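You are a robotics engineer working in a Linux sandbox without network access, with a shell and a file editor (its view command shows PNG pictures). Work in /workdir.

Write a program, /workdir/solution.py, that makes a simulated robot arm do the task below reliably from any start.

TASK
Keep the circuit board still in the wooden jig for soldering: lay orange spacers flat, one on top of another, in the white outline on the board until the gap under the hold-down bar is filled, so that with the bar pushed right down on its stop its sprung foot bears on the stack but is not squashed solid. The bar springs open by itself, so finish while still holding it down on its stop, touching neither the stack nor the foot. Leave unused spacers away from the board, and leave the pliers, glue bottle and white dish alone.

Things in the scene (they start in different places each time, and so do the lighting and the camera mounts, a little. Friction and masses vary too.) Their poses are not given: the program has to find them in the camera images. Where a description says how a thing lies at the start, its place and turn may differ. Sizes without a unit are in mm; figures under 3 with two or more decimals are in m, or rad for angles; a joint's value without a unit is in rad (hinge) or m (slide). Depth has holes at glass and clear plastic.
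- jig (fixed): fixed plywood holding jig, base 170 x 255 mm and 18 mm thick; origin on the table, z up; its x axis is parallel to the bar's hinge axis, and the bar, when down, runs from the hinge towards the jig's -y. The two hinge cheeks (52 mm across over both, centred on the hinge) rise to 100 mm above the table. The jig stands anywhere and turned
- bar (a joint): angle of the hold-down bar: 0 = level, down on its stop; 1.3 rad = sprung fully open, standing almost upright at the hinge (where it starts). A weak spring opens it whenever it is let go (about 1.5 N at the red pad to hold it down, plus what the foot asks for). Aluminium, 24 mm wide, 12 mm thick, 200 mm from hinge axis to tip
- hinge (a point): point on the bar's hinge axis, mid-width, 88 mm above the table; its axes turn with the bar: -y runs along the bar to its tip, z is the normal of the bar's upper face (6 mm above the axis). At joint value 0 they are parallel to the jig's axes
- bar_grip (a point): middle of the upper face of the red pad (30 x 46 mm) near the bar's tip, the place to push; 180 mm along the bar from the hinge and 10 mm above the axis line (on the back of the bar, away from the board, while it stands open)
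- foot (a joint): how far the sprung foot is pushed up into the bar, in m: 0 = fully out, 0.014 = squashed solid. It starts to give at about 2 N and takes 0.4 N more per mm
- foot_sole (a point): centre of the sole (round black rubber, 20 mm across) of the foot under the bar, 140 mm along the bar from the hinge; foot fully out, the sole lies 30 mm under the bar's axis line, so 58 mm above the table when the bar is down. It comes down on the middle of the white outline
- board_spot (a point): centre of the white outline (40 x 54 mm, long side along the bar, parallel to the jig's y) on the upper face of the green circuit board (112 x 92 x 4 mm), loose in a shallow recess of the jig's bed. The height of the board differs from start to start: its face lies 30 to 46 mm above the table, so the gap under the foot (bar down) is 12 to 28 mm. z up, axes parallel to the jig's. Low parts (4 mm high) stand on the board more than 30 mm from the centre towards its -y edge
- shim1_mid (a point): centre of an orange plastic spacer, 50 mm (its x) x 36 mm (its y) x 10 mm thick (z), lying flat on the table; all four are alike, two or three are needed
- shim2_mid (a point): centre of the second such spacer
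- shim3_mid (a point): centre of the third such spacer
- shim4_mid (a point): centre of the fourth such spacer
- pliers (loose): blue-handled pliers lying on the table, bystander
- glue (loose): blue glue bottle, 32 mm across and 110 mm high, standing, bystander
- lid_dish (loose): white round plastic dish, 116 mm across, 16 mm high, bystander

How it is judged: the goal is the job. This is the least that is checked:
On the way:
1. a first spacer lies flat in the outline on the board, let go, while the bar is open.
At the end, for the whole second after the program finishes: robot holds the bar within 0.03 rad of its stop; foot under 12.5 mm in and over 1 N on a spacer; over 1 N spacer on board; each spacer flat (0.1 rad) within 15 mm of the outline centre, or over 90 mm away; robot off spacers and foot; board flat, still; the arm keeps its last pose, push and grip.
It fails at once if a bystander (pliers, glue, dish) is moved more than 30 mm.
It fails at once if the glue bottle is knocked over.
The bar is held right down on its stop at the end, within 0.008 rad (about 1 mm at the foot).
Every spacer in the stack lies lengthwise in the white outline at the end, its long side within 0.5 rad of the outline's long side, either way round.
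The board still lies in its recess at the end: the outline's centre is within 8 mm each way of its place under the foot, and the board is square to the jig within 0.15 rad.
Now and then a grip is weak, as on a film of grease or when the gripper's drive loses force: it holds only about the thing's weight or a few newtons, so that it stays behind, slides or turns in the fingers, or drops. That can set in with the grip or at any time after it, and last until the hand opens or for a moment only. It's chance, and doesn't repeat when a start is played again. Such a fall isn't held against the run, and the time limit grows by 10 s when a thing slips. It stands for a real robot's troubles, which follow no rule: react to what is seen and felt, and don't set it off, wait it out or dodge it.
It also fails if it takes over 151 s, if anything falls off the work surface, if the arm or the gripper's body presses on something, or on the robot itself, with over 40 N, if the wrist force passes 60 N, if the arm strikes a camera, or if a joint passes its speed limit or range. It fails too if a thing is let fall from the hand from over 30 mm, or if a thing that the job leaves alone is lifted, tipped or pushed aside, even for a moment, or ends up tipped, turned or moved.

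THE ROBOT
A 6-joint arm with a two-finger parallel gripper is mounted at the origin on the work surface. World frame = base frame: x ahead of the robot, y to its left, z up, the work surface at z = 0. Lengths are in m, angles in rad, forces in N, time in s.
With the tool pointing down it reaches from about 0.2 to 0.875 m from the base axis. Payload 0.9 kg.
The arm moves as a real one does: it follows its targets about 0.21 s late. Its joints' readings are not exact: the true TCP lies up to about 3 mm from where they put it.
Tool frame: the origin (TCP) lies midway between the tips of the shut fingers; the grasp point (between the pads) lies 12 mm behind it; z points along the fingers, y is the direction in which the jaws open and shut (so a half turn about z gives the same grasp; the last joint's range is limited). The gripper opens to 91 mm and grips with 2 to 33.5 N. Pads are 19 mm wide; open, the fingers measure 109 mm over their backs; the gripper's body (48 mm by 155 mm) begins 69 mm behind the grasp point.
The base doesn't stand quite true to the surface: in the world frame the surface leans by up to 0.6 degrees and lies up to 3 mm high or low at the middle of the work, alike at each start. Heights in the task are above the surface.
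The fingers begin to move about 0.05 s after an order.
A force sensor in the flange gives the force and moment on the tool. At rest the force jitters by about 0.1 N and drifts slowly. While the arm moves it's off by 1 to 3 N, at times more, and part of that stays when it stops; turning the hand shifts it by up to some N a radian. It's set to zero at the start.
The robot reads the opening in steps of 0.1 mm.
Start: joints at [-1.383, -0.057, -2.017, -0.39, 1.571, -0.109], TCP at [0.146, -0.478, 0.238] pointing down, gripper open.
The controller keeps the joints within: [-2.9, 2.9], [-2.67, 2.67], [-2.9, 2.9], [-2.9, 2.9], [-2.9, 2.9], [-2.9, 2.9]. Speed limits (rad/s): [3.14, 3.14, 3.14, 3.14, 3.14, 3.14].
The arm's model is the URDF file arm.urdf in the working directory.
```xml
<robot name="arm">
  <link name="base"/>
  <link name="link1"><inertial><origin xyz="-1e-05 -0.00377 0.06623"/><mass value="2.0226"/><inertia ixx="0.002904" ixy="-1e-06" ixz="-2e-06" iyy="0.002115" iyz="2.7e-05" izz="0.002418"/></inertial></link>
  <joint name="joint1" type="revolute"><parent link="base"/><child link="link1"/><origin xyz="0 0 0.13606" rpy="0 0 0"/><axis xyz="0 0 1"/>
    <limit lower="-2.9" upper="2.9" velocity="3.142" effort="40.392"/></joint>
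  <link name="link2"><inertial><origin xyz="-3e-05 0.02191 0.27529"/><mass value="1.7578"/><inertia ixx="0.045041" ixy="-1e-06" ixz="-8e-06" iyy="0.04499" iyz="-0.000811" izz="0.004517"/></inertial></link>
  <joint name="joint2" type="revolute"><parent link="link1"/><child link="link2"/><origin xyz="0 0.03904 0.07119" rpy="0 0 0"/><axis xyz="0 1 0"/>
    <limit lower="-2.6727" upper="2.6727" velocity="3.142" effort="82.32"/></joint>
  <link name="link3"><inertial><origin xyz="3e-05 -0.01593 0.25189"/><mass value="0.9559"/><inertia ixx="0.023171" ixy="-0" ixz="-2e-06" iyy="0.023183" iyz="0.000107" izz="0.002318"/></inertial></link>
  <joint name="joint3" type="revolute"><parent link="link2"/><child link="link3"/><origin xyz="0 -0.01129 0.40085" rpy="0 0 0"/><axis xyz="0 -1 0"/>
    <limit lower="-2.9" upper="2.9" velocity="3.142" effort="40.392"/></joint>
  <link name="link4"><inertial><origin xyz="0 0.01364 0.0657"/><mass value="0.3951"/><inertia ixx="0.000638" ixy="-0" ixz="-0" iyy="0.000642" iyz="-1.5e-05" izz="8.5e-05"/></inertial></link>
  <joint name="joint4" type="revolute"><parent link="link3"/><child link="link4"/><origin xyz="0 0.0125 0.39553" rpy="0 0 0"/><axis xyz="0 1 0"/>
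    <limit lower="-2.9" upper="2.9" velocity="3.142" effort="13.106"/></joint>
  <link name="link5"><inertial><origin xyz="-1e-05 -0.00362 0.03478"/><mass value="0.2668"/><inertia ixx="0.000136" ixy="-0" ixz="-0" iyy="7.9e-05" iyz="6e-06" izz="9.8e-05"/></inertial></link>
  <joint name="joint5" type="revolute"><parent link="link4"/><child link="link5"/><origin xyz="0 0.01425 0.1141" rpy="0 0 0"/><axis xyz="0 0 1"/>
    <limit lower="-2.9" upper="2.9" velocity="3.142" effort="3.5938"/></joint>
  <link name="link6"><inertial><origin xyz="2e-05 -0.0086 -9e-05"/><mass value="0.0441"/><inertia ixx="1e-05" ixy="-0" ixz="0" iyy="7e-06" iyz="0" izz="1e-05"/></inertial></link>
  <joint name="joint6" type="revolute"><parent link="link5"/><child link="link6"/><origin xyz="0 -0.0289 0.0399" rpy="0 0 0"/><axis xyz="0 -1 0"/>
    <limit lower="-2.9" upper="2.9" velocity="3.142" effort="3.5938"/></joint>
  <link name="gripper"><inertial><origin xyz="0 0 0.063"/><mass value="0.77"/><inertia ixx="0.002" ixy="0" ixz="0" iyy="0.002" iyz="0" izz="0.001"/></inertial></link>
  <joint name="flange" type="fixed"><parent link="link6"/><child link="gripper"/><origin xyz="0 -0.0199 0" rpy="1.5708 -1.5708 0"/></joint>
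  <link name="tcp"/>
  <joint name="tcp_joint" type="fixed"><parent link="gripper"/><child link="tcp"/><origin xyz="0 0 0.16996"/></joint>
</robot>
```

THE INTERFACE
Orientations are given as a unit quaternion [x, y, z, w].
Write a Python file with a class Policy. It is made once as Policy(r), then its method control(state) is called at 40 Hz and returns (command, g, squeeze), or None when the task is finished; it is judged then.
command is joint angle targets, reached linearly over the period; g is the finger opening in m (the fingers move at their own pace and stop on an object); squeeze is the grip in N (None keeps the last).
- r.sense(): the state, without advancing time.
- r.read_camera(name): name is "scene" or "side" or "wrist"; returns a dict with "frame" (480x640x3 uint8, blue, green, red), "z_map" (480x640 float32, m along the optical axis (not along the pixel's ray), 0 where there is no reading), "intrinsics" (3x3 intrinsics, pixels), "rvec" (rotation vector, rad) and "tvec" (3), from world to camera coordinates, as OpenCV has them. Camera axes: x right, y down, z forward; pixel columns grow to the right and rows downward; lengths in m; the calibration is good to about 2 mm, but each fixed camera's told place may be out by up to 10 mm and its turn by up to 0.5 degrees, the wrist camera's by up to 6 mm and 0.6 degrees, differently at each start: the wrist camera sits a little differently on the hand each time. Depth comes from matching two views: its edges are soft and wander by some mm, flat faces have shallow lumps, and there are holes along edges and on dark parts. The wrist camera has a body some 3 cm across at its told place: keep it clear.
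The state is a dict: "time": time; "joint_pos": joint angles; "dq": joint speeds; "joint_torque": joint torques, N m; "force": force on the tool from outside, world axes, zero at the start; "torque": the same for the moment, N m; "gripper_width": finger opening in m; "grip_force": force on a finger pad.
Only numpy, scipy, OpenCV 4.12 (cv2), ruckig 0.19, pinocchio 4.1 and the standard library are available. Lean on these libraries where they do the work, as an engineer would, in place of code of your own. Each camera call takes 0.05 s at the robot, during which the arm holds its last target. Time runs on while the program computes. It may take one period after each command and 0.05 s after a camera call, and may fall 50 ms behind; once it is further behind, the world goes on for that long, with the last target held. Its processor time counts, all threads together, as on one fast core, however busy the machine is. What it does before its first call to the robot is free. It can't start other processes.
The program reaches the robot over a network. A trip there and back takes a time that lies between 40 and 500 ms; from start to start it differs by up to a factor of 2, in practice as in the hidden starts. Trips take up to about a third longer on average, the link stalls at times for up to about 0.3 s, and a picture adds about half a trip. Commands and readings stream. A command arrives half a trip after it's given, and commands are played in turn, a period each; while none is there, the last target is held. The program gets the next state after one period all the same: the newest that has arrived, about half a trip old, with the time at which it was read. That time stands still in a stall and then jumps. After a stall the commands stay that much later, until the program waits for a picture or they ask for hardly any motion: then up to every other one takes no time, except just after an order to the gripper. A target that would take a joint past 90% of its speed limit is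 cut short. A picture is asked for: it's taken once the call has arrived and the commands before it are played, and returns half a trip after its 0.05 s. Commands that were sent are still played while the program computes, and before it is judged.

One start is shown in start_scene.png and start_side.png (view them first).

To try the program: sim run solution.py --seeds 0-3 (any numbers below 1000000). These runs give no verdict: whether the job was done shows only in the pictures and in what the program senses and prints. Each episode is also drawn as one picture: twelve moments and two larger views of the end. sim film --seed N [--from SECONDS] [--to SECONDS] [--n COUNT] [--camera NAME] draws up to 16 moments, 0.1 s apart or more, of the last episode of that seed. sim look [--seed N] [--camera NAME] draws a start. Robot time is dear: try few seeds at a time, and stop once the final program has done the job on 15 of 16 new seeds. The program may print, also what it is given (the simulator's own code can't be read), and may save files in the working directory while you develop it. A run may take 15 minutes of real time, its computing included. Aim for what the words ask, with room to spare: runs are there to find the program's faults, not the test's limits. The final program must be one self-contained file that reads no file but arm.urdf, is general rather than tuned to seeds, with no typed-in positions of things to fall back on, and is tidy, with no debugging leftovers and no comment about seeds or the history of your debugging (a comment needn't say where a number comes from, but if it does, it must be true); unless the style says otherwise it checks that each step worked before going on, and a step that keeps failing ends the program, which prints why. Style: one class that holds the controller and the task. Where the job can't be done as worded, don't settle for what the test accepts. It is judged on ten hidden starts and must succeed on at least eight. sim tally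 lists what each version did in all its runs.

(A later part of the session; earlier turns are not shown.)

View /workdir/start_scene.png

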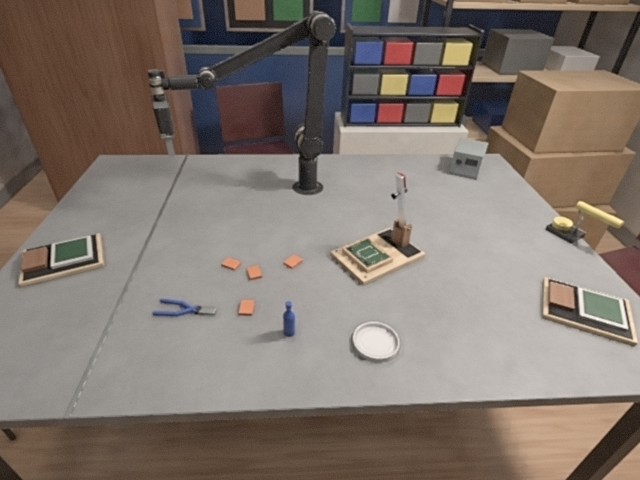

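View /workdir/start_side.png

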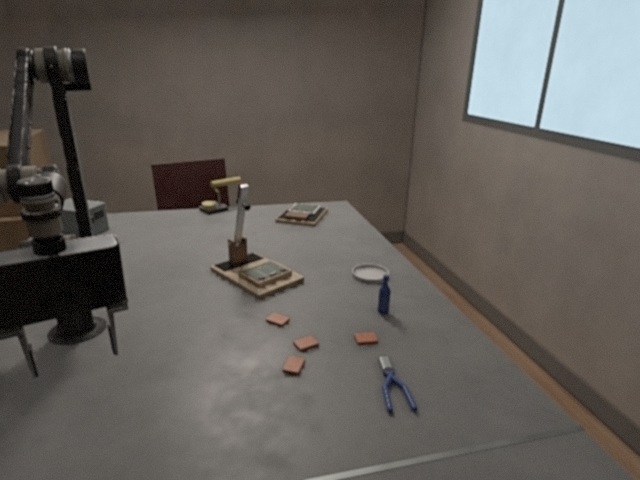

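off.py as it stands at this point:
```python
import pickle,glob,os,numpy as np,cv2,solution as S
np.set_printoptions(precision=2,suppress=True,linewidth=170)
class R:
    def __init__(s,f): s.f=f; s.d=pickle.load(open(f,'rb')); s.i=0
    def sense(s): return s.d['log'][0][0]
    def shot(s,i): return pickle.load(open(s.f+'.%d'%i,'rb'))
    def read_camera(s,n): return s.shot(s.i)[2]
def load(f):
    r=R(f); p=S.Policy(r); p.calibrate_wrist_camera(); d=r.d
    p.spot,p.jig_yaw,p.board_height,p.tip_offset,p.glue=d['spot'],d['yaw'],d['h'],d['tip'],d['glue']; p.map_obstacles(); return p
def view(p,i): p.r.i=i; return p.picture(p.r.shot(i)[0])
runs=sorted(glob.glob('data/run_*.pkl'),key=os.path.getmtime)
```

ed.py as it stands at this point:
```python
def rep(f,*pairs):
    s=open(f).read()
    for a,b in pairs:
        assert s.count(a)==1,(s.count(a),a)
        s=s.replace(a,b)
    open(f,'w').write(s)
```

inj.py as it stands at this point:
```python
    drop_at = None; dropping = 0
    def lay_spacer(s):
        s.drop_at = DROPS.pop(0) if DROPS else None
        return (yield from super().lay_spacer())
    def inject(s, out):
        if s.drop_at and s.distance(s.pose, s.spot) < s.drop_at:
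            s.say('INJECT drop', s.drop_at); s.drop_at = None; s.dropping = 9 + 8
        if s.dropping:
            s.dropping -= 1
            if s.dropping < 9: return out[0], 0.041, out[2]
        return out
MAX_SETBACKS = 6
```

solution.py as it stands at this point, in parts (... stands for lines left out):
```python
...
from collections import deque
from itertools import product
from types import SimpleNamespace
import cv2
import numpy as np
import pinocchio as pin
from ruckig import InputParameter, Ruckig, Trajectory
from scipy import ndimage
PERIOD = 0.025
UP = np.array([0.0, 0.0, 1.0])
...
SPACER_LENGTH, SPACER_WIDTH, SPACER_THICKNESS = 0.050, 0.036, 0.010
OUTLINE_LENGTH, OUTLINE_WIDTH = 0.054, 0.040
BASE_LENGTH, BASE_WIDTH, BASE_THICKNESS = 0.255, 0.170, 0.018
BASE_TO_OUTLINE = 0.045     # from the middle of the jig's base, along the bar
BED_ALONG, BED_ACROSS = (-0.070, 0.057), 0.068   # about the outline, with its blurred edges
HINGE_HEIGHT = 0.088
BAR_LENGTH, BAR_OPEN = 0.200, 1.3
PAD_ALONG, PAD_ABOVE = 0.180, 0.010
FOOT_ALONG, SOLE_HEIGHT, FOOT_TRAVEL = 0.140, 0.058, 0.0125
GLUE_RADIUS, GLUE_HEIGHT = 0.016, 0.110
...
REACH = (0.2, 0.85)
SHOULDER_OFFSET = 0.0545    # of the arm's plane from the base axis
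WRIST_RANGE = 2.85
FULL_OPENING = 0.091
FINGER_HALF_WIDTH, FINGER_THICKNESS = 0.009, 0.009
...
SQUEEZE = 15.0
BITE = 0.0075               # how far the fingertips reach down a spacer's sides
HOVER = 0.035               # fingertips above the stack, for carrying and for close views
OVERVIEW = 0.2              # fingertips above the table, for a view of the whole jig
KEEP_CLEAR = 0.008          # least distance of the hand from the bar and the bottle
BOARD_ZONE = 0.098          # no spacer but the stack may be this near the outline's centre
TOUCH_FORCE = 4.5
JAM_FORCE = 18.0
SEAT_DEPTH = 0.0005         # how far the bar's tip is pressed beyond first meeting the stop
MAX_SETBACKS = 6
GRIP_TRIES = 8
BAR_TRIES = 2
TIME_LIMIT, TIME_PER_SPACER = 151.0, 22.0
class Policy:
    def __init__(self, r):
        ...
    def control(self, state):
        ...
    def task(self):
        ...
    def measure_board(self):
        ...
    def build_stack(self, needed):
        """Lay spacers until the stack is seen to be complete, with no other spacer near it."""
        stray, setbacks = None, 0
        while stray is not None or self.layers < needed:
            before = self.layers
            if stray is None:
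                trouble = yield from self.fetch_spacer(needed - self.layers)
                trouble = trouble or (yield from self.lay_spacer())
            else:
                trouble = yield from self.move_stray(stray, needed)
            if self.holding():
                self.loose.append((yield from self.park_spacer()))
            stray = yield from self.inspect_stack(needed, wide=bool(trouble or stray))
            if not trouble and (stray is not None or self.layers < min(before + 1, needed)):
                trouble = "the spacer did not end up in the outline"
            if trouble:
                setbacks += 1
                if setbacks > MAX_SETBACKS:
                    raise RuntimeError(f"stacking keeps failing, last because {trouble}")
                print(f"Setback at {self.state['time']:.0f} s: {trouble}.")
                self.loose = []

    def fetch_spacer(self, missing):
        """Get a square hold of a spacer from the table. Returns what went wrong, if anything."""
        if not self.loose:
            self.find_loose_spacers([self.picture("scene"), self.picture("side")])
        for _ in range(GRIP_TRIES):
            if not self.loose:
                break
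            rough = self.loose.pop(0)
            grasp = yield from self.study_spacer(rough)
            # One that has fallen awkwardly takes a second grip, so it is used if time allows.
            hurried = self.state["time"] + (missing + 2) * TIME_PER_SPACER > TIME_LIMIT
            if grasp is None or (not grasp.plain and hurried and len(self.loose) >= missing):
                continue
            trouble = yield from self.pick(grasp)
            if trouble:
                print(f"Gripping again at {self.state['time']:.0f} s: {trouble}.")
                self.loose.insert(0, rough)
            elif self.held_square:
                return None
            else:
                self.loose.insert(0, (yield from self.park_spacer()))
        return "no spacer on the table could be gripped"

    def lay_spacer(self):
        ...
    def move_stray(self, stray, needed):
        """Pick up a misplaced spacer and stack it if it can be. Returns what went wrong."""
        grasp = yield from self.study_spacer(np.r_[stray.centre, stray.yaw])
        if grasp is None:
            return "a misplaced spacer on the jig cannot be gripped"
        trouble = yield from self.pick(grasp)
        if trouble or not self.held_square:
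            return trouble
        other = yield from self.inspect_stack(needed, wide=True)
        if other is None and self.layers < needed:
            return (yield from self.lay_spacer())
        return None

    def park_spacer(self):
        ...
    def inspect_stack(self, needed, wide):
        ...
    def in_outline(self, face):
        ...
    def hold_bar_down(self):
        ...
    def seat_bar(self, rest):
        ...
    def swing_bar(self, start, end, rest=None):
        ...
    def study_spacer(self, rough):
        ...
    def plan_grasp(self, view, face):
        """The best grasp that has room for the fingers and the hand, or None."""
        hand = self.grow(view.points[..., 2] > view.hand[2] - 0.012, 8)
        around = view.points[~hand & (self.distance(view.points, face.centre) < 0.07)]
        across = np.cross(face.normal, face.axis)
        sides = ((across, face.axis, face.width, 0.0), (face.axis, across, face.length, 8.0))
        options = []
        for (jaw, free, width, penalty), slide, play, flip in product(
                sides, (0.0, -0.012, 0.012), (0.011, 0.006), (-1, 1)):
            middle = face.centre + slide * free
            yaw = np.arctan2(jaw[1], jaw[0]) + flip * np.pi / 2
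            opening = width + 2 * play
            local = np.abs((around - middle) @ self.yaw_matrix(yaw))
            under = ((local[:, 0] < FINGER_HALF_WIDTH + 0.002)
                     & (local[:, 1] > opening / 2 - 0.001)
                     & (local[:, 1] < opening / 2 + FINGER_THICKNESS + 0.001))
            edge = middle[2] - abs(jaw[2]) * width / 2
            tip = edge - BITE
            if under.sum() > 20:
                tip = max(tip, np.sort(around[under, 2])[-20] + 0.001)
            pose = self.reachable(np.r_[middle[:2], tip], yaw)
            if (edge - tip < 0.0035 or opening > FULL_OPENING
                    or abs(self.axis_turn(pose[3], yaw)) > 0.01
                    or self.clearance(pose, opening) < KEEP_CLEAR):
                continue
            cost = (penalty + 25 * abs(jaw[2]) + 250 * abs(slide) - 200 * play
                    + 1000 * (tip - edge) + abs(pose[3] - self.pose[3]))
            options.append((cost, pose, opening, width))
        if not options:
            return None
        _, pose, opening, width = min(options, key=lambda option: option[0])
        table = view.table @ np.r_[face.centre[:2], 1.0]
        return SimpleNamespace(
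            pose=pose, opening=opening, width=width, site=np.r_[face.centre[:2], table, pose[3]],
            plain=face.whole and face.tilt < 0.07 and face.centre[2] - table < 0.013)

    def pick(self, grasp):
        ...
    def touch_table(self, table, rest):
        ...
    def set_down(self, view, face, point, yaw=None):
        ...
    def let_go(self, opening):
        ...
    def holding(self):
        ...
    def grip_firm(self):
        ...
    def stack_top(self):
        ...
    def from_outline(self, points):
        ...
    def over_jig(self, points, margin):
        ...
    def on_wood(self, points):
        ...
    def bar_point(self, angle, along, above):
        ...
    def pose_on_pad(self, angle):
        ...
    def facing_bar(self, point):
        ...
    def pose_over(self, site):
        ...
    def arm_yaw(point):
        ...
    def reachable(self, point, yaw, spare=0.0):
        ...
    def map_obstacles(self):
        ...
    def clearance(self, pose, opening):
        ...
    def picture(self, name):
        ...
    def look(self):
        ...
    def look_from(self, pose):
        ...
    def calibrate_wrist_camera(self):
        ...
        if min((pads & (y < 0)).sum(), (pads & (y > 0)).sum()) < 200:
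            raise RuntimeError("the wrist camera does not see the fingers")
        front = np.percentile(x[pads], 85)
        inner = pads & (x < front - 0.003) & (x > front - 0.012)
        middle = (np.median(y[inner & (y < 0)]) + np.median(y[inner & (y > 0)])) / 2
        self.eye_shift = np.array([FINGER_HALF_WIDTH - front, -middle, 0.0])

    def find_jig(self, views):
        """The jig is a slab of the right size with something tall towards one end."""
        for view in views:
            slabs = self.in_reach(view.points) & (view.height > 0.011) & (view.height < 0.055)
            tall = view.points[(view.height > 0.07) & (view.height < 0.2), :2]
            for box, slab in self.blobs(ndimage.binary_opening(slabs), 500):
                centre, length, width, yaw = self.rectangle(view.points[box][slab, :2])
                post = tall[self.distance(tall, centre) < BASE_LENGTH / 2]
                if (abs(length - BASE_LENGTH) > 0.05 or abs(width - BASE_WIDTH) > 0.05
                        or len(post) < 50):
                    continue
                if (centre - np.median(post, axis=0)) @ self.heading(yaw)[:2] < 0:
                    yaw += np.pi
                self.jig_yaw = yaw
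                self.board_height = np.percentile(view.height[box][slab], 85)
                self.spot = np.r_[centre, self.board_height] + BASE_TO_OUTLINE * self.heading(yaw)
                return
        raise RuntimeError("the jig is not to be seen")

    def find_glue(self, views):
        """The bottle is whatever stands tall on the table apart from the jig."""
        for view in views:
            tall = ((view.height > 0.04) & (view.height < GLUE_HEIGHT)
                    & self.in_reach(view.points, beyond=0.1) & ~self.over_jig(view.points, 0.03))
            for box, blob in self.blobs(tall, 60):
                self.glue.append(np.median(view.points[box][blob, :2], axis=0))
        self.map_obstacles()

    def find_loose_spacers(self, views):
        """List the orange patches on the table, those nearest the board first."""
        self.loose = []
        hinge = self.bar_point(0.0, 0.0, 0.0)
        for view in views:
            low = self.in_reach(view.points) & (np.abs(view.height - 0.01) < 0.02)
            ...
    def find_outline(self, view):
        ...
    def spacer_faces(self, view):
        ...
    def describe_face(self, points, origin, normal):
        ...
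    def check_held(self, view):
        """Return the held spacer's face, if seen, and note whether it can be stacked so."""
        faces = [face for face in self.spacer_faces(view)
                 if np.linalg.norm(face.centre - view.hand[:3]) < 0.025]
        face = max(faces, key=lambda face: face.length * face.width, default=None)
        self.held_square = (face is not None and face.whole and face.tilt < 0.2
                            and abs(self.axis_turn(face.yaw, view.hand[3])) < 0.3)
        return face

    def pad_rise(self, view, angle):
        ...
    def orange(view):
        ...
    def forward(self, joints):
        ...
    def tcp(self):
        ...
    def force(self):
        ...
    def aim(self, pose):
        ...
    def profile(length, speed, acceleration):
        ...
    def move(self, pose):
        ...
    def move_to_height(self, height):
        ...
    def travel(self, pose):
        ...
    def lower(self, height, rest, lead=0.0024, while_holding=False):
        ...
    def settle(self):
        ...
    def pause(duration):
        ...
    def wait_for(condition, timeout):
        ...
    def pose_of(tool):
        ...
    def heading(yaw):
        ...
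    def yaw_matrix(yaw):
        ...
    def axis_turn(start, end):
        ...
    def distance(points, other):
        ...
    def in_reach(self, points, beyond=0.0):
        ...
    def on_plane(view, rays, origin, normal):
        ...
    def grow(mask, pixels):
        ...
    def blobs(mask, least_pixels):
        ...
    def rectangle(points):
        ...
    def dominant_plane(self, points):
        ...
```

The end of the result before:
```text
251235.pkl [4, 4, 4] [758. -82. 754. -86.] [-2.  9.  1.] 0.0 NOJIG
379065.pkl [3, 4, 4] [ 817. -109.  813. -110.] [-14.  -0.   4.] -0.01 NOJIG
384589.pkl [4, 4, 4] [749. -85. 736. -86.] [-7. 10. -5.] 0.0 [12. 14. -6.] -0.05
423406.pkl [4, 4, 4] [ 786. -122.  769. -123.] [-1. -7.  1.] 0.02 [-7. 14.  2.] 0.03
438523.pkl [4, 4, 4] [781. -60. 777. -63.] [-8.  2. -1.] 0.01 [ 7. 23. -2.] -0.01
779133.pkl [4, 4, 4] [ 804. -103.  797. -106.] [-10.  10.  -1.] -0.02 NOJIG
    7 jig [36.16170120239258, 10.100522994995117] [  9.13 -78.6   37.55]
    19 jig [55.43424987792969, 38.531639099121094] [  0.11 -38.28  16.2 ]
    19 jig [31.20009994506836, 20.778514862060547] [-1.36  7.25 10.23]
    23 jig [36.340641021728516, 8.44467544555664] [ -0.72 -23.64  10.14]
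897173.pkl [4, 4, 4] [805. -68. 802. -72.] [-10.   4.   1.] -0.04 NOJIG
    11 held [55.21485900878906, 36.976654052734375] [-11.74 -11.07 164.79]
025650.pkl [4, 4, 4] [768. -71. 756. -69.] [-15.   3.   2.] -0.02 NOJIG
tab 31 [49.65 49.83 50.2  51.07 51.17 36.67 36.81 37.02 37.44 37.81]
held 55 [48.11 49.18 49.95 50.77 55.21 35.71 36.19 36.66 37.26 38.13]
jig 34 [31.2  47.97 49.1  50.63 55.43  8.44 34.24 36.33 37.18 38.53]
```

```bash
cd /workdir; python3 - <<'E'
s=open('solution.py').read()
def swap(s,a,b,new): i=s.index(a); j=s.index(b); return s[:i]+new+s[j:]
s=swap(s,"    def find_jig","    def find_glue",'''    def find_jig(self, views):
        """Match a top view with a slab that has bare table round it and a post at one end."""
        cell, half = 0.008, 22
        points = np.vstack([view.points[self.in_reach(view.points, 0.1)] for view in views])
        heights = np.hstack([view.height[self.in_reach(view.points, 0.1)] for view in views])
        edges = np.arange(0.0, 1.0, cell), np.arange(-1.0, 1.0, cell)
        bare, raised, tall = (
            np.histogram2d(*points[(low < heights) & (heights < high), :2].T, edges)[0]
            for low, high in ((-0.02, 0.011), (0.011, 0.11), (0.06, 0.2)))
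        top = np.float32(np.dstack([(raised - bare) / np.maximum(raised + bare, 1), tall > 1]))
        grid = cell * np.dstack(np.mgrid[-half:half + 1, -half:half + 1])
        matches = []
        for yaw in np.arange(-np.pi, np.pi, 0.06):
            along, across = np.moveaxis(grid @ self.yaw_matrix(yaw)[:2, :2], -1, 0)
            outside = np.maximum(np.abs(along) - BASE_LENGTH / 2, np.abs(across) - BASE_WIDTH / 2)
            slab, ring = outside < 0, (outside > 0) & (outside < 0.025)
            post = np.hypot(along - BASE_TO_OUTLINE + FOOT_ALONG, across) < 0.035
            template = np.dstack([slab / slab.sum() - ring / ring.sum(), post / post.sum()])
            _, score, _, (column, row) = cv2.minMaxLoc(
                cv2.matchTemplate(top, np.float32(template), cv2.TM_CCORR))
            matches.append((score, yaw, edges[0][row + half], edges[1][column + half]))
        score, self.jig_yaw, x, y = max(matches)
        if score < 1.3:
            raise RuntimeError("the jig is not to be seen")
        spot = (x + cell / 2, y + cell / 2, 0.0) + BASE_TO_OUTLINE * self.heading(self.jig_yaw)
        self.board_height = float(np.median(heights[self.distance(points, spot) < 0.03]))
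        self.spot = spot + self.board_height * UP

''')
open('solution.py','w').write(s)
E
cat > v6.py <<'E'
from off import *
import time,builtins
def mx(*a,**k):
    r=builtins.max(*a,**k)
    if isinstance(r,tuple) and len(r)in(3,4): print('%.2f'%r[0],end=' ')
    return r
S.max=mx
for f in runs:
    p=load(f); vs=[view(p,1),view(p,2)]; q=load(f); e=[]
    for x in (vs[:1],vs[1:],vs):
        t=time.process_time(); q.find_jig(x); e.append(((q.spot-p.spot)*1e3).round()); e.append(round(q.jig_yaw-p.jig_yaw,2))
    t=time.process_time()-t; p.find_outline(view(p,3));p.find_outline(view(p,4))
    print(*e,round(t,2))
E
python3 v6.py
sed -i 's/s.dropping = 9 + 8/s.dropping = 9 + 13/' inj.py; sed -i 's/LIMIT = 147/LIMIT = 148/' devtail.py
mk(){ cat solution.py devtail.py inj.py > $1; echo "DROPS=$2" >> $1; }
mk deva.py "[.075,0,.04]"; mk devb.py "[.05,0,.03]"; mk devc.py "[.06,0,.06]"
sim run deva.py --seeds 42 > a.txt; sim run devb.py --seeds 26 > b.txt ; sim run devc.py --seeds 10 > c.txt; cat a.txt b.txt c.txt
```

```text
2.15 2.01 2.44 0.95 0.89 [-1.  6.  1.] -6.3 [ 9. 14. -0.] -6.24 [-1.  6.  1.] -6.3 0.32
2.12 1.91 2.33 0.96 0.93 [-17.  -2.   1.] -6.29 [-9.  6.  5.] -6.29 [-9.  6.  3.] -6.29 0.34
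2.08 1.75 2.31 0.97 0.93 [ 2.  2. -4.] -6.26 [-1.  9. -5.] -6.32 [ 2.  2. -4.] -6.26 0.34
2.16 1.92 2.37 0.96 0.94 [-4. -2.  1.] -6.3 [-10.   5.  -1.] -6.24 [-2. -3.  0.] -6.24 0.33
1.94 1.92 2.32 0.97 0.95 [-6.  6. -2.] -6.32 [ 4.  6. -2.] -6.26 [ 4.  6. -3.] -6.26 0.32
2.13 1.88 2.37 0.95 0.94 [-10.  10.  -2.] -6.32 [-10.   2.  -5.] -6.32 [-10.  10.  -3.] -6.32 0.38
2.14 1.83 2.34 0.96 0.94 [-5.  3.  2.] -6.27 [-5.  3. -2.] -6.27 [-5.  3.  0.] -6.27 0.26
1.97 1.85 2.31 0.97 0.94 [-14.  -1.   3.] -6.35 [-11.   7.   5.] -6.29 [-11.   7.   3.] -6.29 0.37
seed 42: ran (96.74 s, 0.51 s of it while the program computed)
  peaks (forces smoothed over 0.04 s; joint_speed as a share of its limit): {'wrist_N': 15.76, 'joint_speed': 0.63}
  printed:
      6.3 outline True [611.8 179.6  41.7] moved [ 0.3 -4.   0.5] 0.02 h 42.32 loose 4 glue [ 758.5 -143.7  747.  -144.1]
      8.6 outline True [611.7 180.1  42. ] moved [-0.1  0.5  0.3] 0.0 h 42.27 loose 4 glue [ 758.5 -143.7  747.  -144.1]
    The gap is 15.7 mm and takes 2 spacers.
     11.4 #5  | tab [ -5.5   0.4 -67.6] 51.4x37.8 yaw -0.124 tilt 0.014
     20.5 #6  | HELD [-0.2  0.1  7. ] 50.5x37.5 yaw 0.001 tilt 0.011
     22.1 INJECT drop 0.075
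     26.2 #8  | JIG [27.7 -9.  12.9] 51.1x37.5 yaw -0.285 tilt 0.112
    Setback at 26 s: the spacer dropped on the way.
     28.8 #9  | JIG [26.8 -9.1 13.2] 50.5x37.0 yaw -0.290 tilt 0.121
     35.8 #10  | HELD [-0.3 -0.3  7.1] 50.0x37.6 yaw 0.004 tilt 0.113
     38.6 #11  | HELD [-4.1 -0.4  6.6] 55.6x36.9 yaw -0.010 tilt 0.113
     40.9 #12  | HELD [-0.5 -0.8  7. ] 49.6x37.5 yaw -0.005 tilt 0.112
     48.7 #13  | JIG [ 1.1 -0.2  9.4] 50.5x38.2 yaw -0.001 tilt 0.013
     53.5 #16  | tab [  4.7  -5.1 -78.9] 50.4x37.8 yaw -0.012 tilt 0.006
     57.7 #17  | HELD [-0.1 -0.2  7. ] 50.3x37.9 yaw -0.003 tilt 0.003
     59.9 INJECT drop 0.04
     63.6 #19  | JIG [ 1.5 -0.7  9.4] 49.8x37.9 yaw -0.005 tilt 0.012
    Setback at 64 s: the spacer dropped on the way.
     67.7 #22  | tab [  1.2  -6.9 -77.8] 50.5x37.8 yaw -0.028 tilt 0.010
     71.9 #23  | HELD [-0.5 -0.1  7.1] 49.7x38.2 yaw -0.002 tilt 0.007
     74.6 #24  | HELD [-0.1 -0.6  7.1] 49.7x37.0 yaw 0.000 tilt 0.007
     80.8 #25  | JIG [ 0.3  0.4 20. ] 50.7x36.7 yaw -0.003 tilt 0.010
    Holding the bar at -0.0021 rad with 6.1 N.
    data/run_218569414.pkl
     94.0 end high -0.87 cmd -1.65 F [-1.4 -0.9  6.3] shift [1.5 2.  0. ] tip 0.9
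seed 42 drawn, picture: /workdir/pics/film_15_42.png
1 run
seed 26: ran (108.12 s, 0.51 s of it while the program computed)
  peaks (forces smoothed over 0.04 s; joint_speed as a share of its limit): {'wrist_N': 12.46, 'joint_speed': 0.46}
  printed:
      7.2 outline True [652.2 123.2  41.5] moved [ 0.6 -4.5  4. ] -0.03 h 40.26 loose 4 glue [752.2 -16.  740.6 -32.5]
      9.8 outline True [651.7 123.1  41.6] moved [-0.5 -0.1  0.2] 0.0 h 40.2 loose 4 glue [752.2 -16.  740.6 -32.5]
    The gap is 17.8 mm and takes 2 spacers.
     12.5 #5  | tab [  6.1  -6.  -65.5] 50.6x37.4 yaw -0.025 tilt 0.010
     23.7 #6  | HELD [ 0.5 -0.2  8.3] 49.8x37.4 yaw -0.006 tilt 0.006
     24.9 INJECT drop 0.05
     29.4 #8  | JIG [17.4  1.4 12.2] 47.7x37.0 yaw -0.010 tilt 0.102
    Setback at 29 s: the spacer dropped on the way.
     31.8 #9  | JIG [17.6  1.  12.4] 48.0x36.7 yaw -0.042 tilt 0.097
     40.3 #10  | HELD [ 0.7 -0.1  8.5] 49.4x36.4 yaw 0.007 tilt 0.098
     43.0 #11  | HELD [-3.1 -0.3  8.1] 54.6x38.2 yaw -0.032 tilt 0.100
     45.5 #12  | HELD [ 0.7 -0.3  8.4] 49.0x36.9 yaw -0.008 tilt 0.099
     54.6 #13  | JIG [-0.5  1.2  9.7] 48.2x37.6 yaw -0.004 tilt 0.011
     59.9 #16  | tab [  2.4  -7.7 -76.7] 50.4x36.9 yaw -0.114 tilt 0.008
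     64.8 #17  | HELD [ 0.5 -0.   8.5] 49.4x36.7 yaw 0.003 tilt 0.003
     66.7 INJECT drop 0.03
     70.8 #19  | JIG [0.2 2.2 9.7] 48.6x36.7 yaw -0.003 tilt 0.009
    Setback at 71 s: the spacer dropped on the way.
     76.1 #22  | tab [  5.1   6.8 -78.1] 50.4x37.8 yaw -0.051 tilt 0.013
     80.8 #23  | HELD [ 1.5 -0.1  8.5] 49.8x37.1 yaw -0.004 tilt 0.008
     84.5 #24  | HELD [ 1.5 -0.   8.4] 49.1x37.0 yaw -0.006 tilt 0.008
     91.9 #25  | JIG [-0.5  0.8 20. ] 50.3x36.6 yaw 0.008 tilt 0.007
    Holding the bar at -0.0018 rad with 6.0 N.
    data/run_218712280.pkl
    104.8 end high -0.75 cmd -1.36 F [-1.   0.3  5.5] shift [5.5 0.7 0. ] tip -0.5
seed 26 drawn, picture: /workdir/pics/film_16_26.png
1 run
seed 10: ran (114.07 s, 0.52 s of it while the program computed)
  peaks (forces smoothed over 0.04 s; joint_speed as a share of its limit): {'wrist_N': 14.38, 'joint_speed': 0.6}
  printed:
      7.3 outline True [579.6  83.9  39.4] moved [ 4.8 -8.4 -2.7] 0.04 h 40.72 loose 4 glue [ 762.9 -121.1  746.5 -126.2]
      9.8 outline True [579.4  84.5  39.1] moved [-0.2  0.7 -0.3] 0.0 h 40.77 loose 4 glue [ 762.9 -121.1  746.5 -126.2]
    The gap is 17.2 mm and takes 2 spacers.
     12.6 #5  | tab [  8.3  -7.9 -66.1] 50.0x36.5 yaw 0.020 tilt 0.009
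     22.4 #6  | HELD [ 0.5 -0.2  4.9] 49.5x37.1 yaw -0.003 tilt 0.007
     23.8 INJECT drop 0.06
     28.1 #8  | JIG [18.5  8.8 13.1] 49.6x36.9 yaw 0.258 tilt 0.096
    Setback at 28 s: the spacer dropped on the way.
     31.1 #9  | JIG [18.4  8.6 12.6] 49.2x36.2 yaw 0.259 tilt 0.090
     39.4 #10  | HELD [-0.3 -0.6  5.4] 49.4x37.2 yaw -0.031 tilt 0.086
     42.4 #11  | HELD [-3.3 -1.   5.1] 53.1x39.1 yaw 0.008 tilt 0.088
     44.9 #12  | HELD [-0.3 -0.3  5.3] 48.5x37.3 yaw -0.005 tilt 0.087
     54.1 #13  | JIG [-0.   1.7 10.3] 48.1x37.2 yaw -0.001 tilt 0.006
     59.5 #16  | tab [ 10.5   4.8 -76.8] 50.5x37.1 yaw 0.029 tilt 0.009
     64.5 #17  | HELD [ 0.4 -0.6  5.1] 50.0x37.5 yaw 0.004 tilt 0.007
     66.4 INJECT drop 0.06
     70.6 #19  | JIG [ 0.9  1.2 10.4] 48.5x37.5 yaw -0.001 tilt 0.004
    Setback at 71 s: the spacer dropped on the way.
     75.3 #22  | tab [ 11.2   1.9 -76.9] 50.9x37.3 yaw 0.116 tilt 0.008
    Gripping again at 80 s: the spacer stayed behind.
     82.6 #24  | tab [ 11.1   0.6 -76.1] 50.8x37.0 yaw 0.114 tilt 0.009
     87.5 #25  | HELD [-0.2 -0.4  5.1] 51.0x37.5 yaw -0.006 tilt 0.007
     90.4 #26  | HELD [-0.1 -0.2  5.1] 48.8x36.9 yaw -0.008 tilt 0.009
     97.9 #27  | JIG [-0.1  0.5 20.1] 50.1x36.4 yaw 0.007 tilt 0.010
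    Holding the bar at -0.0035 rad with 4.8 N.
    data/run_218850151.pkl
    110.8 end high -0.49 cmd -0.59 F [ 2.1 -3.1  5.4] shift [3.7 3.4 0. ] tip 2.2
seed 10 drawn, picture: /workdir/pics/film_17_10.png
1 run
```

```bash
cd /workdir; python3 - <<'E'
from ed import rep
rep('solution.py',("self.loose.append((yield from self.park_spacer()))","yield from self.park_spacer()"))
E
cat > inj2.py <<'E'
    fresh = False
    def fetch_spacer(s, m):
        t = yield from super().fetch_spacer(m); s.fresh = True; return t
    def lay_spacer(s):
        d = DROPS.pop(0) if s.fresh and DROPS and DROPS[0][0] <= s.layers else None
        s.fresh = False
        if d:
            p = s.stack_top() + s.yaw_matrix(s.jig_yaw) @ (d[1], d[2], HOVER)
            yield from s.travel(s.reachable(p, s.jig_yaw + d[3])); yield from s.pause(.4)
            s.say('INJECT', d); o = s.opening; s.opening = .042; yield from s.pause(.3); s.opening = o
        return (yield from super().lay_spacer())
    def plan_grasp(s, v, f):
        g = super().plan_grasp(v, f)
        if g is None or not g.plain: s.say('grasp', g and ((g.pose[:3] - f.centre) * 1000, round(g.width, 3), round(g.opening, 3)))
        return g
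MAX_SETBACKS = 5
E
mk(){ cat solution.py devtail.py inj2.py > $1; echo "DROPS=$2" >> $1; }
mk deva.py "[(0,.074,.01,1.5),(1,.008,.026,.4)]"; mk devb.py "[(0,.058,-.02,.5),(1,.03,.006,-.3)]"; mk devc.py "[(0,.03,.068,.3),(1,.012,-.008,.5)]"
sim run deva.py --seeds 1 > a.txt; sim run devb.py --seeds 6 > b.txt ; sim run devc.py --seeds 4 > c.txt; cat a.txt b.txt c.txt
```

```text
seed 1: ran (111.04 s, 0.5 s of it while the program computed)
  peaks (forces smoothed over 0.04 s; joint_speed as a share of its limit): {'wrist_N': 12.5, 'joint_speed': 0.48}
  printed:
      6.4 outline True [433.8 202.3  43.6] moved [-5.4  2.2 -0. ] 0.0 h 43.17 loose 4 glue [809.5 -47.1 800.6 -51.1]
      8.7 outline True [433.5 202.7  43.5] moved [-0.3  0.4 -0.1] 0.0 h 43.15 loose 4 glue [809.5 -47.1 800.6 -51.1]
    The gap is 14.9 mm and takes 2 spacers.
     11.3 #5  | tab [ -2.7  -3.1 -67.1] 50.9x37.5 yaw -0.061 tilt 0.006
    Gripping again at 21 s: the spacer stayed behind.
     23.3 #7  | tab [ -3.5  -3.1 -67.5] 50.6x37.6 yaw -0.052 tilt 0.007
     27.5 #8  | HELD [ 1.2 -0.3  8.3] 50.7x37.4 yaw -0.001 tilt 0.001
     29.8 INJECT (0, 0.074, 0.01, 1.5)
     35.2 #10  | JIG [ 73.6   8.9 -15. ] 52.0x39.2 yaw 1.468 tilt 0.014
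    Setback at 35 s: the spacer dropped on the way.
     38.8 #11  | JIG [ 74.9   9.2 -14.9] 51.9x36.9 yaw 1.481 tilt 0.005
     38.8 grasp (array([ 0. ,  0. , -7.5]), 0.052, 0.074)
     47.7 #12  | HELD [-1.2 -0.5  8.3] 51.0x36.1 yaw 1.568 tilt 0.004
     50.5 #13  | HELD [-1.  -0.3  8.2] 51.4x35.0 yaw 1.567 tilt 0.004
     59.1 #14 
    Setback at 59 s: the spacer did not end up in the outline.
     63.7 #17  | tab [  2.3  -3.4 -68.4] 50.8x37.2 yaw 0.024 tilt 0.004
     68.0 #18  | HELD [ 0.5 -0.3  8.3] 50.7x37.7 yaw -0.006 tilt 0.007
     71.1 #19  | HELD [ 0.4 -0.2  8.3] 49.6x36.9 yaw -0.005 tilt 0.007
     77.3 #20  | JIG [-0.4  0.1 10.1] 49.6x36.2 yaw 0.001 tilt 0.006
     80.0 #21  | tab [  2.4  -2.6 -77.6] 50.6x37.3 yaw 0.116 tilt 0.004
     84.5 #22  | HELD [0.6 0.  8.3] 50.5x37.1 yaw 0.013 tilt 0.005
     87.2 INJECT (1, 0.008, 0.026, 0.4)
     91.8 #24  | JIG [ 0.8 47.1 10.2] 49.3x35.7 yaw 0.320 tilt 0.011 | JIG [-0.4  0.4 10. ] 49.0x37.2 yaw 0.003 tilt 0.010
    Setback at 92 s: the spacer dropped on the way.
     94.5 #25  | JIG [ 1.4 47.  10.2] 48.8x37.3 yaw 0.318 tilt 0.005 | JIG [-0.1  0.5 10. ] 49.5x36.5 yaw -0.003 tilt 0.004
     94.5 grasp None
     97.3 #26  | JIG [ 0.8 47.1 10.2] 49.5x35.2 yaw 0.308 tilt 0.012 | JIG [-0.3  0.5 10. ] 48.3x37.2 yaw 0.005 tilt 0.010
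    Setback at 97 s: a misplaced spacer on the jig cannot be gripped.
    100.0 #27  | JIG [ 1.4 47.  10.2] 48.8x36.5 yaw 0.306 tilt 0.008 | JIG [-0.1  0.5 10. ] 49.6x36.3 yaw 0.005 tilt 0.002
    100.0 grasp None
    102.8 #28  | JIG [ 0.9 47.  10.3] 49.4x35.4 yaw 0.314 tilt 0.010 | JIG [-0.4  0.5 10. ] 48.3x37.3 yaw 0.004 tilt 0.011
    Setback at 103 s: a misplaced spacer on the jig cannot be gripped.
    105.5 #29  | JIG [ 1.4 47.1 10.2] 48.8x36.9 yaw 0.312 tilt 0.006 | JIG [-0.1  0.4 10. ] 49.8x36.4 yaw 0.010 tilt 0.006
    105.5 grasp None
    108.2 #30  | JIG [ 0.9 47.1 10.2] 49.3x35.3 yaw 0.312 tilt 0.013 | JIG [-0.3  0.5 10. ] 48.1x37.3 yaw 0.004 tilt 0.005
    Giving up: stacking keeps failing, last because a misplaced spacer on the jig cannot be gripped.
    data/run_218990113.pkl
    108.2 end high 102.35 cmd 102.34 F [1.4 0.9 0.9] shift [2.9 3.6 0. ] tip -0.7
seed 1 drawn, picture: /workdir/pics/film_18_1.png
1 run
seed 6: ran (102.9 s, 0.59 s of it while the program computed)
  peaks (forces smoothed over 0.04 s; joint_speed as a share of its limit): {'wrist_N': 14.37, 'joint_speed': 0.6}
  printed:
      6.7 outline True [542.5 225.9  44.9] moved [-1.8 -2.   4.3] -0.03 h 40.77 loose 4 glue [748.9 -85.5 736.4 -86.5]
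      9.0 outline True [542.5 225.9  44.9] moved [ 0.  0. -0.] 0.0 h 40.72 loose 4 glue [748.9 -85.5 736.4 -86.5]
    The gap is 17.3 mm and takes 2 spacers.
     11.4 #5  | tab [ -2.1  -6.9 -65.9] 50.1x37.0 yaw 0.052 tilt 0.008
     22.7 #6  | HELD [ 0.7 -0.5 11.4] 50.2x36.6 yaw 0.014 tilt 0.006
     25.0 INJECT (0, 0.058, -0.02, 0.5)
     29.8 #8 
    Setback at 30 s: the spacer dropped on the way.
     34.3 #11  | tab [ -6.9  -2.  -66.1] 50.0x36.8 yaw -0.151 tilt 0.004
     38.9 #12  | HELD [ 0.7 -0.2 11.5] 49.3x36.3 yaw 0.016 tilt 0.001
     41.9 #13  | HELD [ 0.3 -0.4 11.5] 48.8x36.2 yaw -0.000 tilt 0.002
     48.4 #14  | JIG [-0.3  0.3 10. ] 48.2x36.5 yaw -0.003 tilt 0.005
     51.3 #15  | tab [ -6.7  -0.4 -76.3] 50.6x37.0 yaw -0.040 tilt 0.005
    Gripping again at 56 s: the spacer stayed behind.
     57.9 #17  | tab [ -7.2   0.1 -75.9] 50.6x37.0 yaw -0.038 tilt 0.004
     62.2 #18  | HELD [ 0.5 -0.2 11.5] 49.3x36.3 yaw 0.007 tilt 0.001
     65.0 INJECT (1, 0.03, 0.006, -0.3)
     69.5 #20  | JIG [ 0.6  0.7 10. ] 49.0x37.3 yaw -0.008 tilt 0.010
    Setback at 70 s: the spacer dropped on the way.
     73.7 #23  | tab [ -2.7  -5.3 -76.1] 50.5x37.1 yaw -0.200 tilt 0.009
     78.4 #24  | HELD [ 0.4 -0.3 11.6] 50.2x36.4 yaw 0.025 tilt 0.004
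     81.2 #25  | HELD [ 0.1 -0.5 11.6] 48.1x36.5 yaw -0.002 tilt 0.004
     87.7 #26  | JIG [ 0.2  1.  20. ] 50.0x36.4 yaw -0.005 tilt 0.002
    Holding the bar at -0.0021 rad with 5.5 N.
    data/run_219106541.pkl
     99.9 end high -0.55 cmd -0.89 F [-0.7 -2.8  5.9] shift [ 0.5 -2.4  0. ] tip -3.9
seed 6 drawn, picture: /workdir/pics/film_19_6.png
1 run
seed 4: ran (148.12 s, 0.47 s of it while the program computed)
  peaks (forces smoothed over 0.04 s; joint_speed as a share of its limit): {'wrist_N': 10.62, 'joint_speed': 0.53}
  printed:
      6.9 outline True [630.   31.2  37.7] moved [ 9.5 -6.4 -3. ] 0.0 h 42.96 loose 4 glue [ 816.8 -108.9  813.3 -109.6]
      9.5 outline True [629.6  31.5  37.9] moved [-0.4  0.3  0.2] 0.01 h 42.86 loose 4 glue [ 816.8 -108.9  813.3 -109.6]
    The gap is 15.1 mm and takes 2 spacers.
     12.3 #5  | tab [  2.7   2.9 -67.4] 50.2x37.5 yaw 0.038 tilt 0.004
     20.6 #6  | HELD [ 1.3 -0.5  2. ] 50.5x38.1 yaw -0.001 tilt 0.007
     22.5 INJECT (0, 0.03, 0.068, 0.3)
     27.5 #8 
    Setback at 27 s: the spacer dropped on the way.
     33.4 #11  | tab [ 13.3  -4.5 -68.9] 51.8x37.1 yaw -1.473 tilt 0.002
     38.3 #12  | HELD [ 0.6 -0.4  1.9] 51.7x38.1 yaw -1.559 tilt 0.000
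     42.0 #13  | HELD [ 0.4 -0.7  2. ] 51.5x36.3 yaw 1.564 tilt 0.003
     49.6 #14  | tab [  0.1  -0.1 -67.9] 51.2x36.4 yaw 1.562 tilt 0.004
     55.7 #15  | HELD [ 0.9 -0.2  1.9] 49.9x38.1 yaw 0.000 tilt 0.004
     59.6 #16  | HELD [ 1.  -0.8  2. ] 50.3x37.6 yaw -0.010 tilt 0.002
     67.3 #17  | JIG [-0.8  0.9 10.1] 49.7x37.5 yaw 0.007 tilt 0.005
     70.0 #18  | tab [ -2.5   6.3 -78. ] 50.3x37.4 yaw 0.070 tilt 0.004
     75.3 #19  | HELD [ 0.9 -0.5  2. ] 49.9x37.4 yaw 0.001 tilt 0.003
     77.7 INJECT (1, 0.012, -0.008, 0.5)
     83.0 #21  | JIG [ 18.9 -29.   17.1] 52.1x43.1 yaw 0.396 tilt 0.263 | JIG [ 1.  -0.9  9.7] 51.7x36.9 yaw 0.000 tilt 0.008
    Setback at 83 s: the spacer dropped on the way.
     85.9 #22  | JIG [ 19.2 -29.7  17.3] 51.2x42.8 yaw 0.379 tilt 0.245 | JIG [ 1.4 -0.8 10. ] 52.5x36.4 yaw 0.013 tilt 0.005
     85.9 grasp (array([ 0. ,  0. , -9.9]), 0.051, 0.073)
     95.7 #23  | JIG [ 0.5 -1.1 10. ] 50.6x36.6 yaw 0.002 tilt 0.005 | HELD [1.9 0.1 4.6] 50.4x41.7 yaw -1.568 tilt 0.248
     98.9 #24  | HELD [-1.8 -0.4  3.8] 51.2x35.4 yaw 1.570 tilt 0.249
    109.7 #25  | JIG [ 0.5 -0.9  9.7] 51.3x36.8 yaw -0.004 tilt 0.010
    Setback at 110 s: the spacer did not end up in the outline.
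    115.5 #28  | tab [  5.1   0.3 -79.3] 50.8x37.2 yaw 0.064 tilt 0.006
    120.3 #29  | HELD [ 0.6 -0.7  2. ] 49.9x37.3 yaw -0.010 tilt 0.000
    124.3 #30  | HELD [ 0.9 -0.6  2. ] 49.8x36.9 yaw 0.000 tilt 0.002
    131.9 #31  | JIG [-0.1  0.7 20. ] 50.5x36.6 yaw -0.002 tilt 0.003
    Holding the bar at -0.0018 rad with 6.8 N.
    data/run_219287794.pkl
    144.8 end high -1.04 cmd -1.7 F [-1.4 -0.4  7.1] shift [-0.1 -0.5  0. ] tip 5.9
seed 4 drawn, picture: /workdir/pics/film_20_4.png
1 run
```

```bash
cd /workdir; cat > v7.py <<'E'
from off import *
ims=[]
for f in runs[:4]:
    p=load(f); T=p.forward(p.joints); v=view(p,2); P=(v.points.reshape(-1,3)-T.translation)@T.rotation*1e3; col=v.image.reshape(-1,3)
    m=(abs(P[:,0])<60)&(abs(P[:,1])<110)&(P[:,2]<10)&(P[:,2]>-270)
    # project the colour image on the hand's front plane
    Y,Z=np.meshgrid(np.arange(-110,110,.5),np.arange(-270,10,.5)); x0=np.median(P[m&(abs(P[:,2]+110)<15),0])
    W=np.dstack([Y*0+x0,Y,Z])/1e3@T.rotation.T+T.translation; u=(W-v.eye)@v.projection.T
    im=cv2.remap(v.image,np.float32(u[...,0]/u[...,2]),np.float32(u[...,1]/u[...,2]),1); im=cv2.convertScaleAbs(im,alpha=1.8)
    for h in range(0,270,20): cv2.line(im,(0,540-2*h),(60,540-2*h),(0,0,255)); cv2.putText(im,str(h),(0,538-2*h),0,.45,(0,0,255))
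    ims.append(im)
cv2.imwrite('m.png',np.hstack(ims))
E
python3 v7.py
```

View /workdir/m.png

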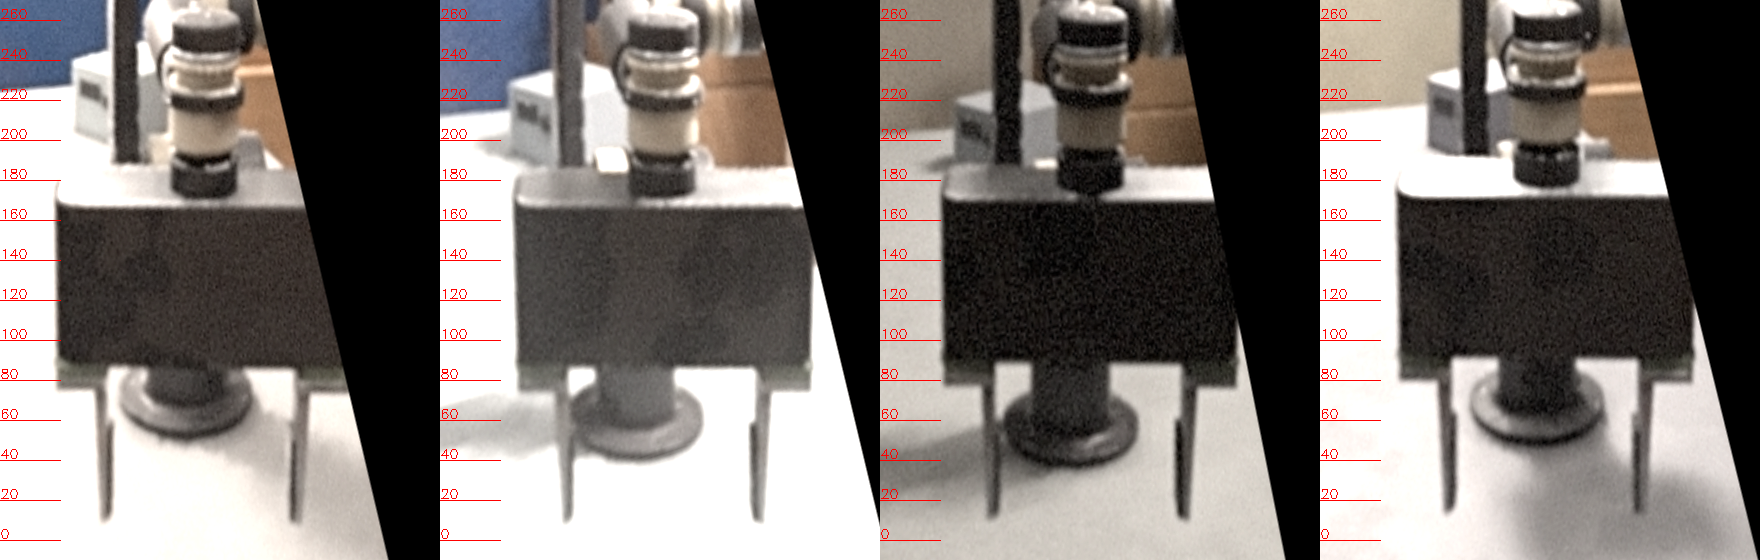

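```bash
cd /workdir; python3 - <<'E'
from ed import rep
rep('solution.py',
("sides, (0.0, -0.012, 0.012), (0.011, 0.006), (-1, 1)","sides, np.linspace(-0.018, 0.018, 5), (0.011, 0.006, 0.003), (-1, 1)"),
("opening / 2 + FINGER_THICKNESS + 0.001))","opening / 2 + FINGER_THICKNESS))"),
("local[:, 1] > opening / 2 - 0.001","local[:, 1] > opening / 2"),
("view.hand[:3]) < 0.025]","view.hand[:3]) < 0.03\n                 and face.centre[2] + self.tip_offset > view.hand[2] - 0.008]"),
("""        if grasp is None:
            return "a misplaced""","""        if grasp is None and self.layers:
            # The stack may be in the fingers' way, so its top goes first.
            grasp = yield from self.study_spacer(np.r_[self.stack_top(), self.jig_yaw])
        if grasp is None:
            return "a misplaced"""),
("the spacer did not end up in the outline","the stack did not grow as it should"))
E
python3 - <<'E'
from off import *
p=load('data/run_218990113.pkl'); v=view(p,25); p.pose=v.hand; f=max(p.spacer_faces(v),key=lambda f:p.distance(f.centre,p.spot)); g=p.plan_grasp(v,f); print(g and ((g.pose[:3]-f.centre)*1e3,g.opening,g.width))
E
mk(){ cat solution.py devtail.py inj2.py > $1; echo "DROPS=$2" >> $1; }
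mk deva.py "[(1,.008,.026,.4)]"; mk devb.py "[(1,.004,.024,0.)]";
sim run deva.py --seeds 1 ; sim run devb.py --seeds 19
```

```text
(array([ 14.82, -10.21,  -4.79]), 0.04334619140625, 0.03734619140625)
seed 1: ran (81.82 s, 0.46 s of it while the program computed)
  peaks (forces smoothed over 0.04 s; joint_speed as a share of its limit): {'wrist_N': 16.84, 'joint_speed': 0.42}
  printed:
      6.4 outline True [433.8 202.3  43.6] moved [-5.4  2.2  0. ] 0.0 h 43.19 loose 4 glue [809.5 -47.1 800.6 -51.1]
      8.7 outline True [433.5 202.7  43.5] moved [-0.3  0.4 -0.1] 0.0 h 43.15 loose 4 glue [809.5 -47.1 800.6 -51.1]
    The gap is 14.9 mm and takes 2 spacers.
     11.3 #5  | tab [ -2.7  -3.  -67.1] 50.8x37.4 yaw -0.063 tilt 0.006
     21.2 #6  | HELD [ 1.  -0.5  8.2] 50.3x37.7 yaw -0.002 tilt 0.001
     24.4 #7  | HELD [0.5 0.  8.3] 49.3x36.6 yaw -0.001 tilt 0.002
     30.5 #8  | JIG [-0. -0. 10.] 49.5x36.2 yaw -0.004 tilt 0.008
     33.2 #9  | tab [  2.6  -2.8 -77.7] 50.8x37.2 yaw 0.123 tilt 0.003
     37.8 #10  | HELD [ 0.7 -0.1  8.3] 50.5x37.4 yaw 0.013 tilt 0.005
     40.4 INJECT (1, 0.008, 0.026, 0.4)
     45.1 #12  | JIG [ 1.2 46.5 10.2] 49.6x34.9 yaw 0.284 tilt 0.005 | JIG [-0.  -0.1 10. ] 48.1x36.4 yaw -0.004 tilt 0.005
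    Setback at 45 s: the spacer dropped on the way.
     47.9 #13  | JIG [ 1.4 46.9 10.2] 49.3x36.9 yaw 0.321 tilt 0.004 | JIG [ 0.1  0.3 10. ] 49.6x36.5 yaw -0.000 tilt 0.002
     47.9 grasp (array([ 14.8, -10.2,  -7.3]), 0.037, 0.049)
     55.1 #14  | HELD [-19.7  -1.4   8.7] 49.3x40.2 yaw -0.066 tilt 0.011 | JIG [15.5 -6.1 10.1] 43.6x22.8 yaw 0.834 tilt 0.006
     58.0 #15  | JIG [-1.1  1.8 10. ] 49.6x37.2 yaw 0.001 tilt 0.012 | HELD [-22.5   0.8   8.7] 53.5x36.0 yaw -0.060 tilt 0.013
     60.3 #16  | HELD [-16.7   0.5   8.7] 55.6x36.1 yaw -0.069 tilt 0.010 | JIG [17.3  1.6 10. ] 36.6x13.5 yaw 1.505 tilt 0.039
     67.4 #17  | JIG [-2.3  0.5 20. ] 51.8x36.6 yaw -0.001 tilt 0.004
    Holding the bar at -0.0024 rad with 6.3 N.
    data/run_219390635.pkl
     79.1 end high -0.43 cmd -0.75 F [ 0.3 -1.4  6.5] shift [2.9 3.6 0. ] tip -0.7
seed 1 drawn, picture: /workdir/pics/film_21_1.png
1 run
seed 19: ran (80.03 s, 0.53 s of it while the program computed)
  peaks (forces smoothed over 0.04 s; joint_speed as a share of its limit): {'wrist_N': 10.64, 'joint_speed': 0.53}
  printed:
      6.1 outline True [496.9  88.7  41.7] moved [ 4.9 -3.6 -0.6] -0.01 h 42.54 loose 4 glue [804.9 -68.2 801.5 -71.5]
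      8.3 outline True [497.3  89.8  41.9] moved [0.4 1.1 0.1] 0.0 h 42.51 loose 4 glue [804.9 -68.2 801.5 -71.5]
    The gap is 15.5 mm and takes 2 spacers.
     10.9 #5  | tab [  4.6   5.7 -66.6] 51.4x37.5 yaw -0.019 tilt 0.010
     20.1 #6  | HELD [-0.7 -0.2  6.9] 50.0x37.8 yaw -0.004 tilt 0.010
     22.9 #7  | HELD [-0.5 -0.3  6.9] 49.6x36.6 yaw -0.004 tilt 0.009
     29.2 #8  | JIG [ 0.1  0.2 10.1] 49.4x37.4 yaw -0.003 tilt 0.005
     32.7 #9  | tab [  4.8  -5.1 -77.7] 50.4x37.3 yaw 0.109 tilt 0.010
     37.3 #10  | HELD [-0.5 -0.4  6.9] 49.8x36.9 yaw 0.008 tilt 0.010
     40.8 INJECT (1, 0.004, 0.024, 0.0)
     45.0 #12  | JIG [1.5 0.4 9.8] 49.6x38.1 yaw -0.002 tilt 0.010
    Setback at 45 s: the spacer dropped on the way.
     50.5 #15  | tab [  4.8  -5.6 -77.9] 50.7x37.3 yaw -0.036 tilt 0.007 | JIG [-0.8  1.4  9.5] 49.9x36.1 yaw 0.012 tilt 0.009
     54.7 #16  | HELD [-0.7 -0.5  6.8] 49.9x37.0 yaw -0.006 tilt 0.010
     59.0 #17  | HELD [-0.7 -0.3  6.9] 49.3x36.3 yaw 0.004 tilt 0.012
     65.3 #18  | JIG [ 0.7  0.4 20. ] 50.7x36.6 yaw -0.010 tilt 0.005
    Holding the bar at -0.0031 rad with 6.5 N.
    data/run_219457750.pkl
     77.3 end high -1.09 cmd -1.55 F [ 0.5 -1.9  6.3] shift [2.2 2.7 0. ] tip 0.7
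seed 19 drawn, picture: /workdir/pics/film_22_19.png
1 run
```

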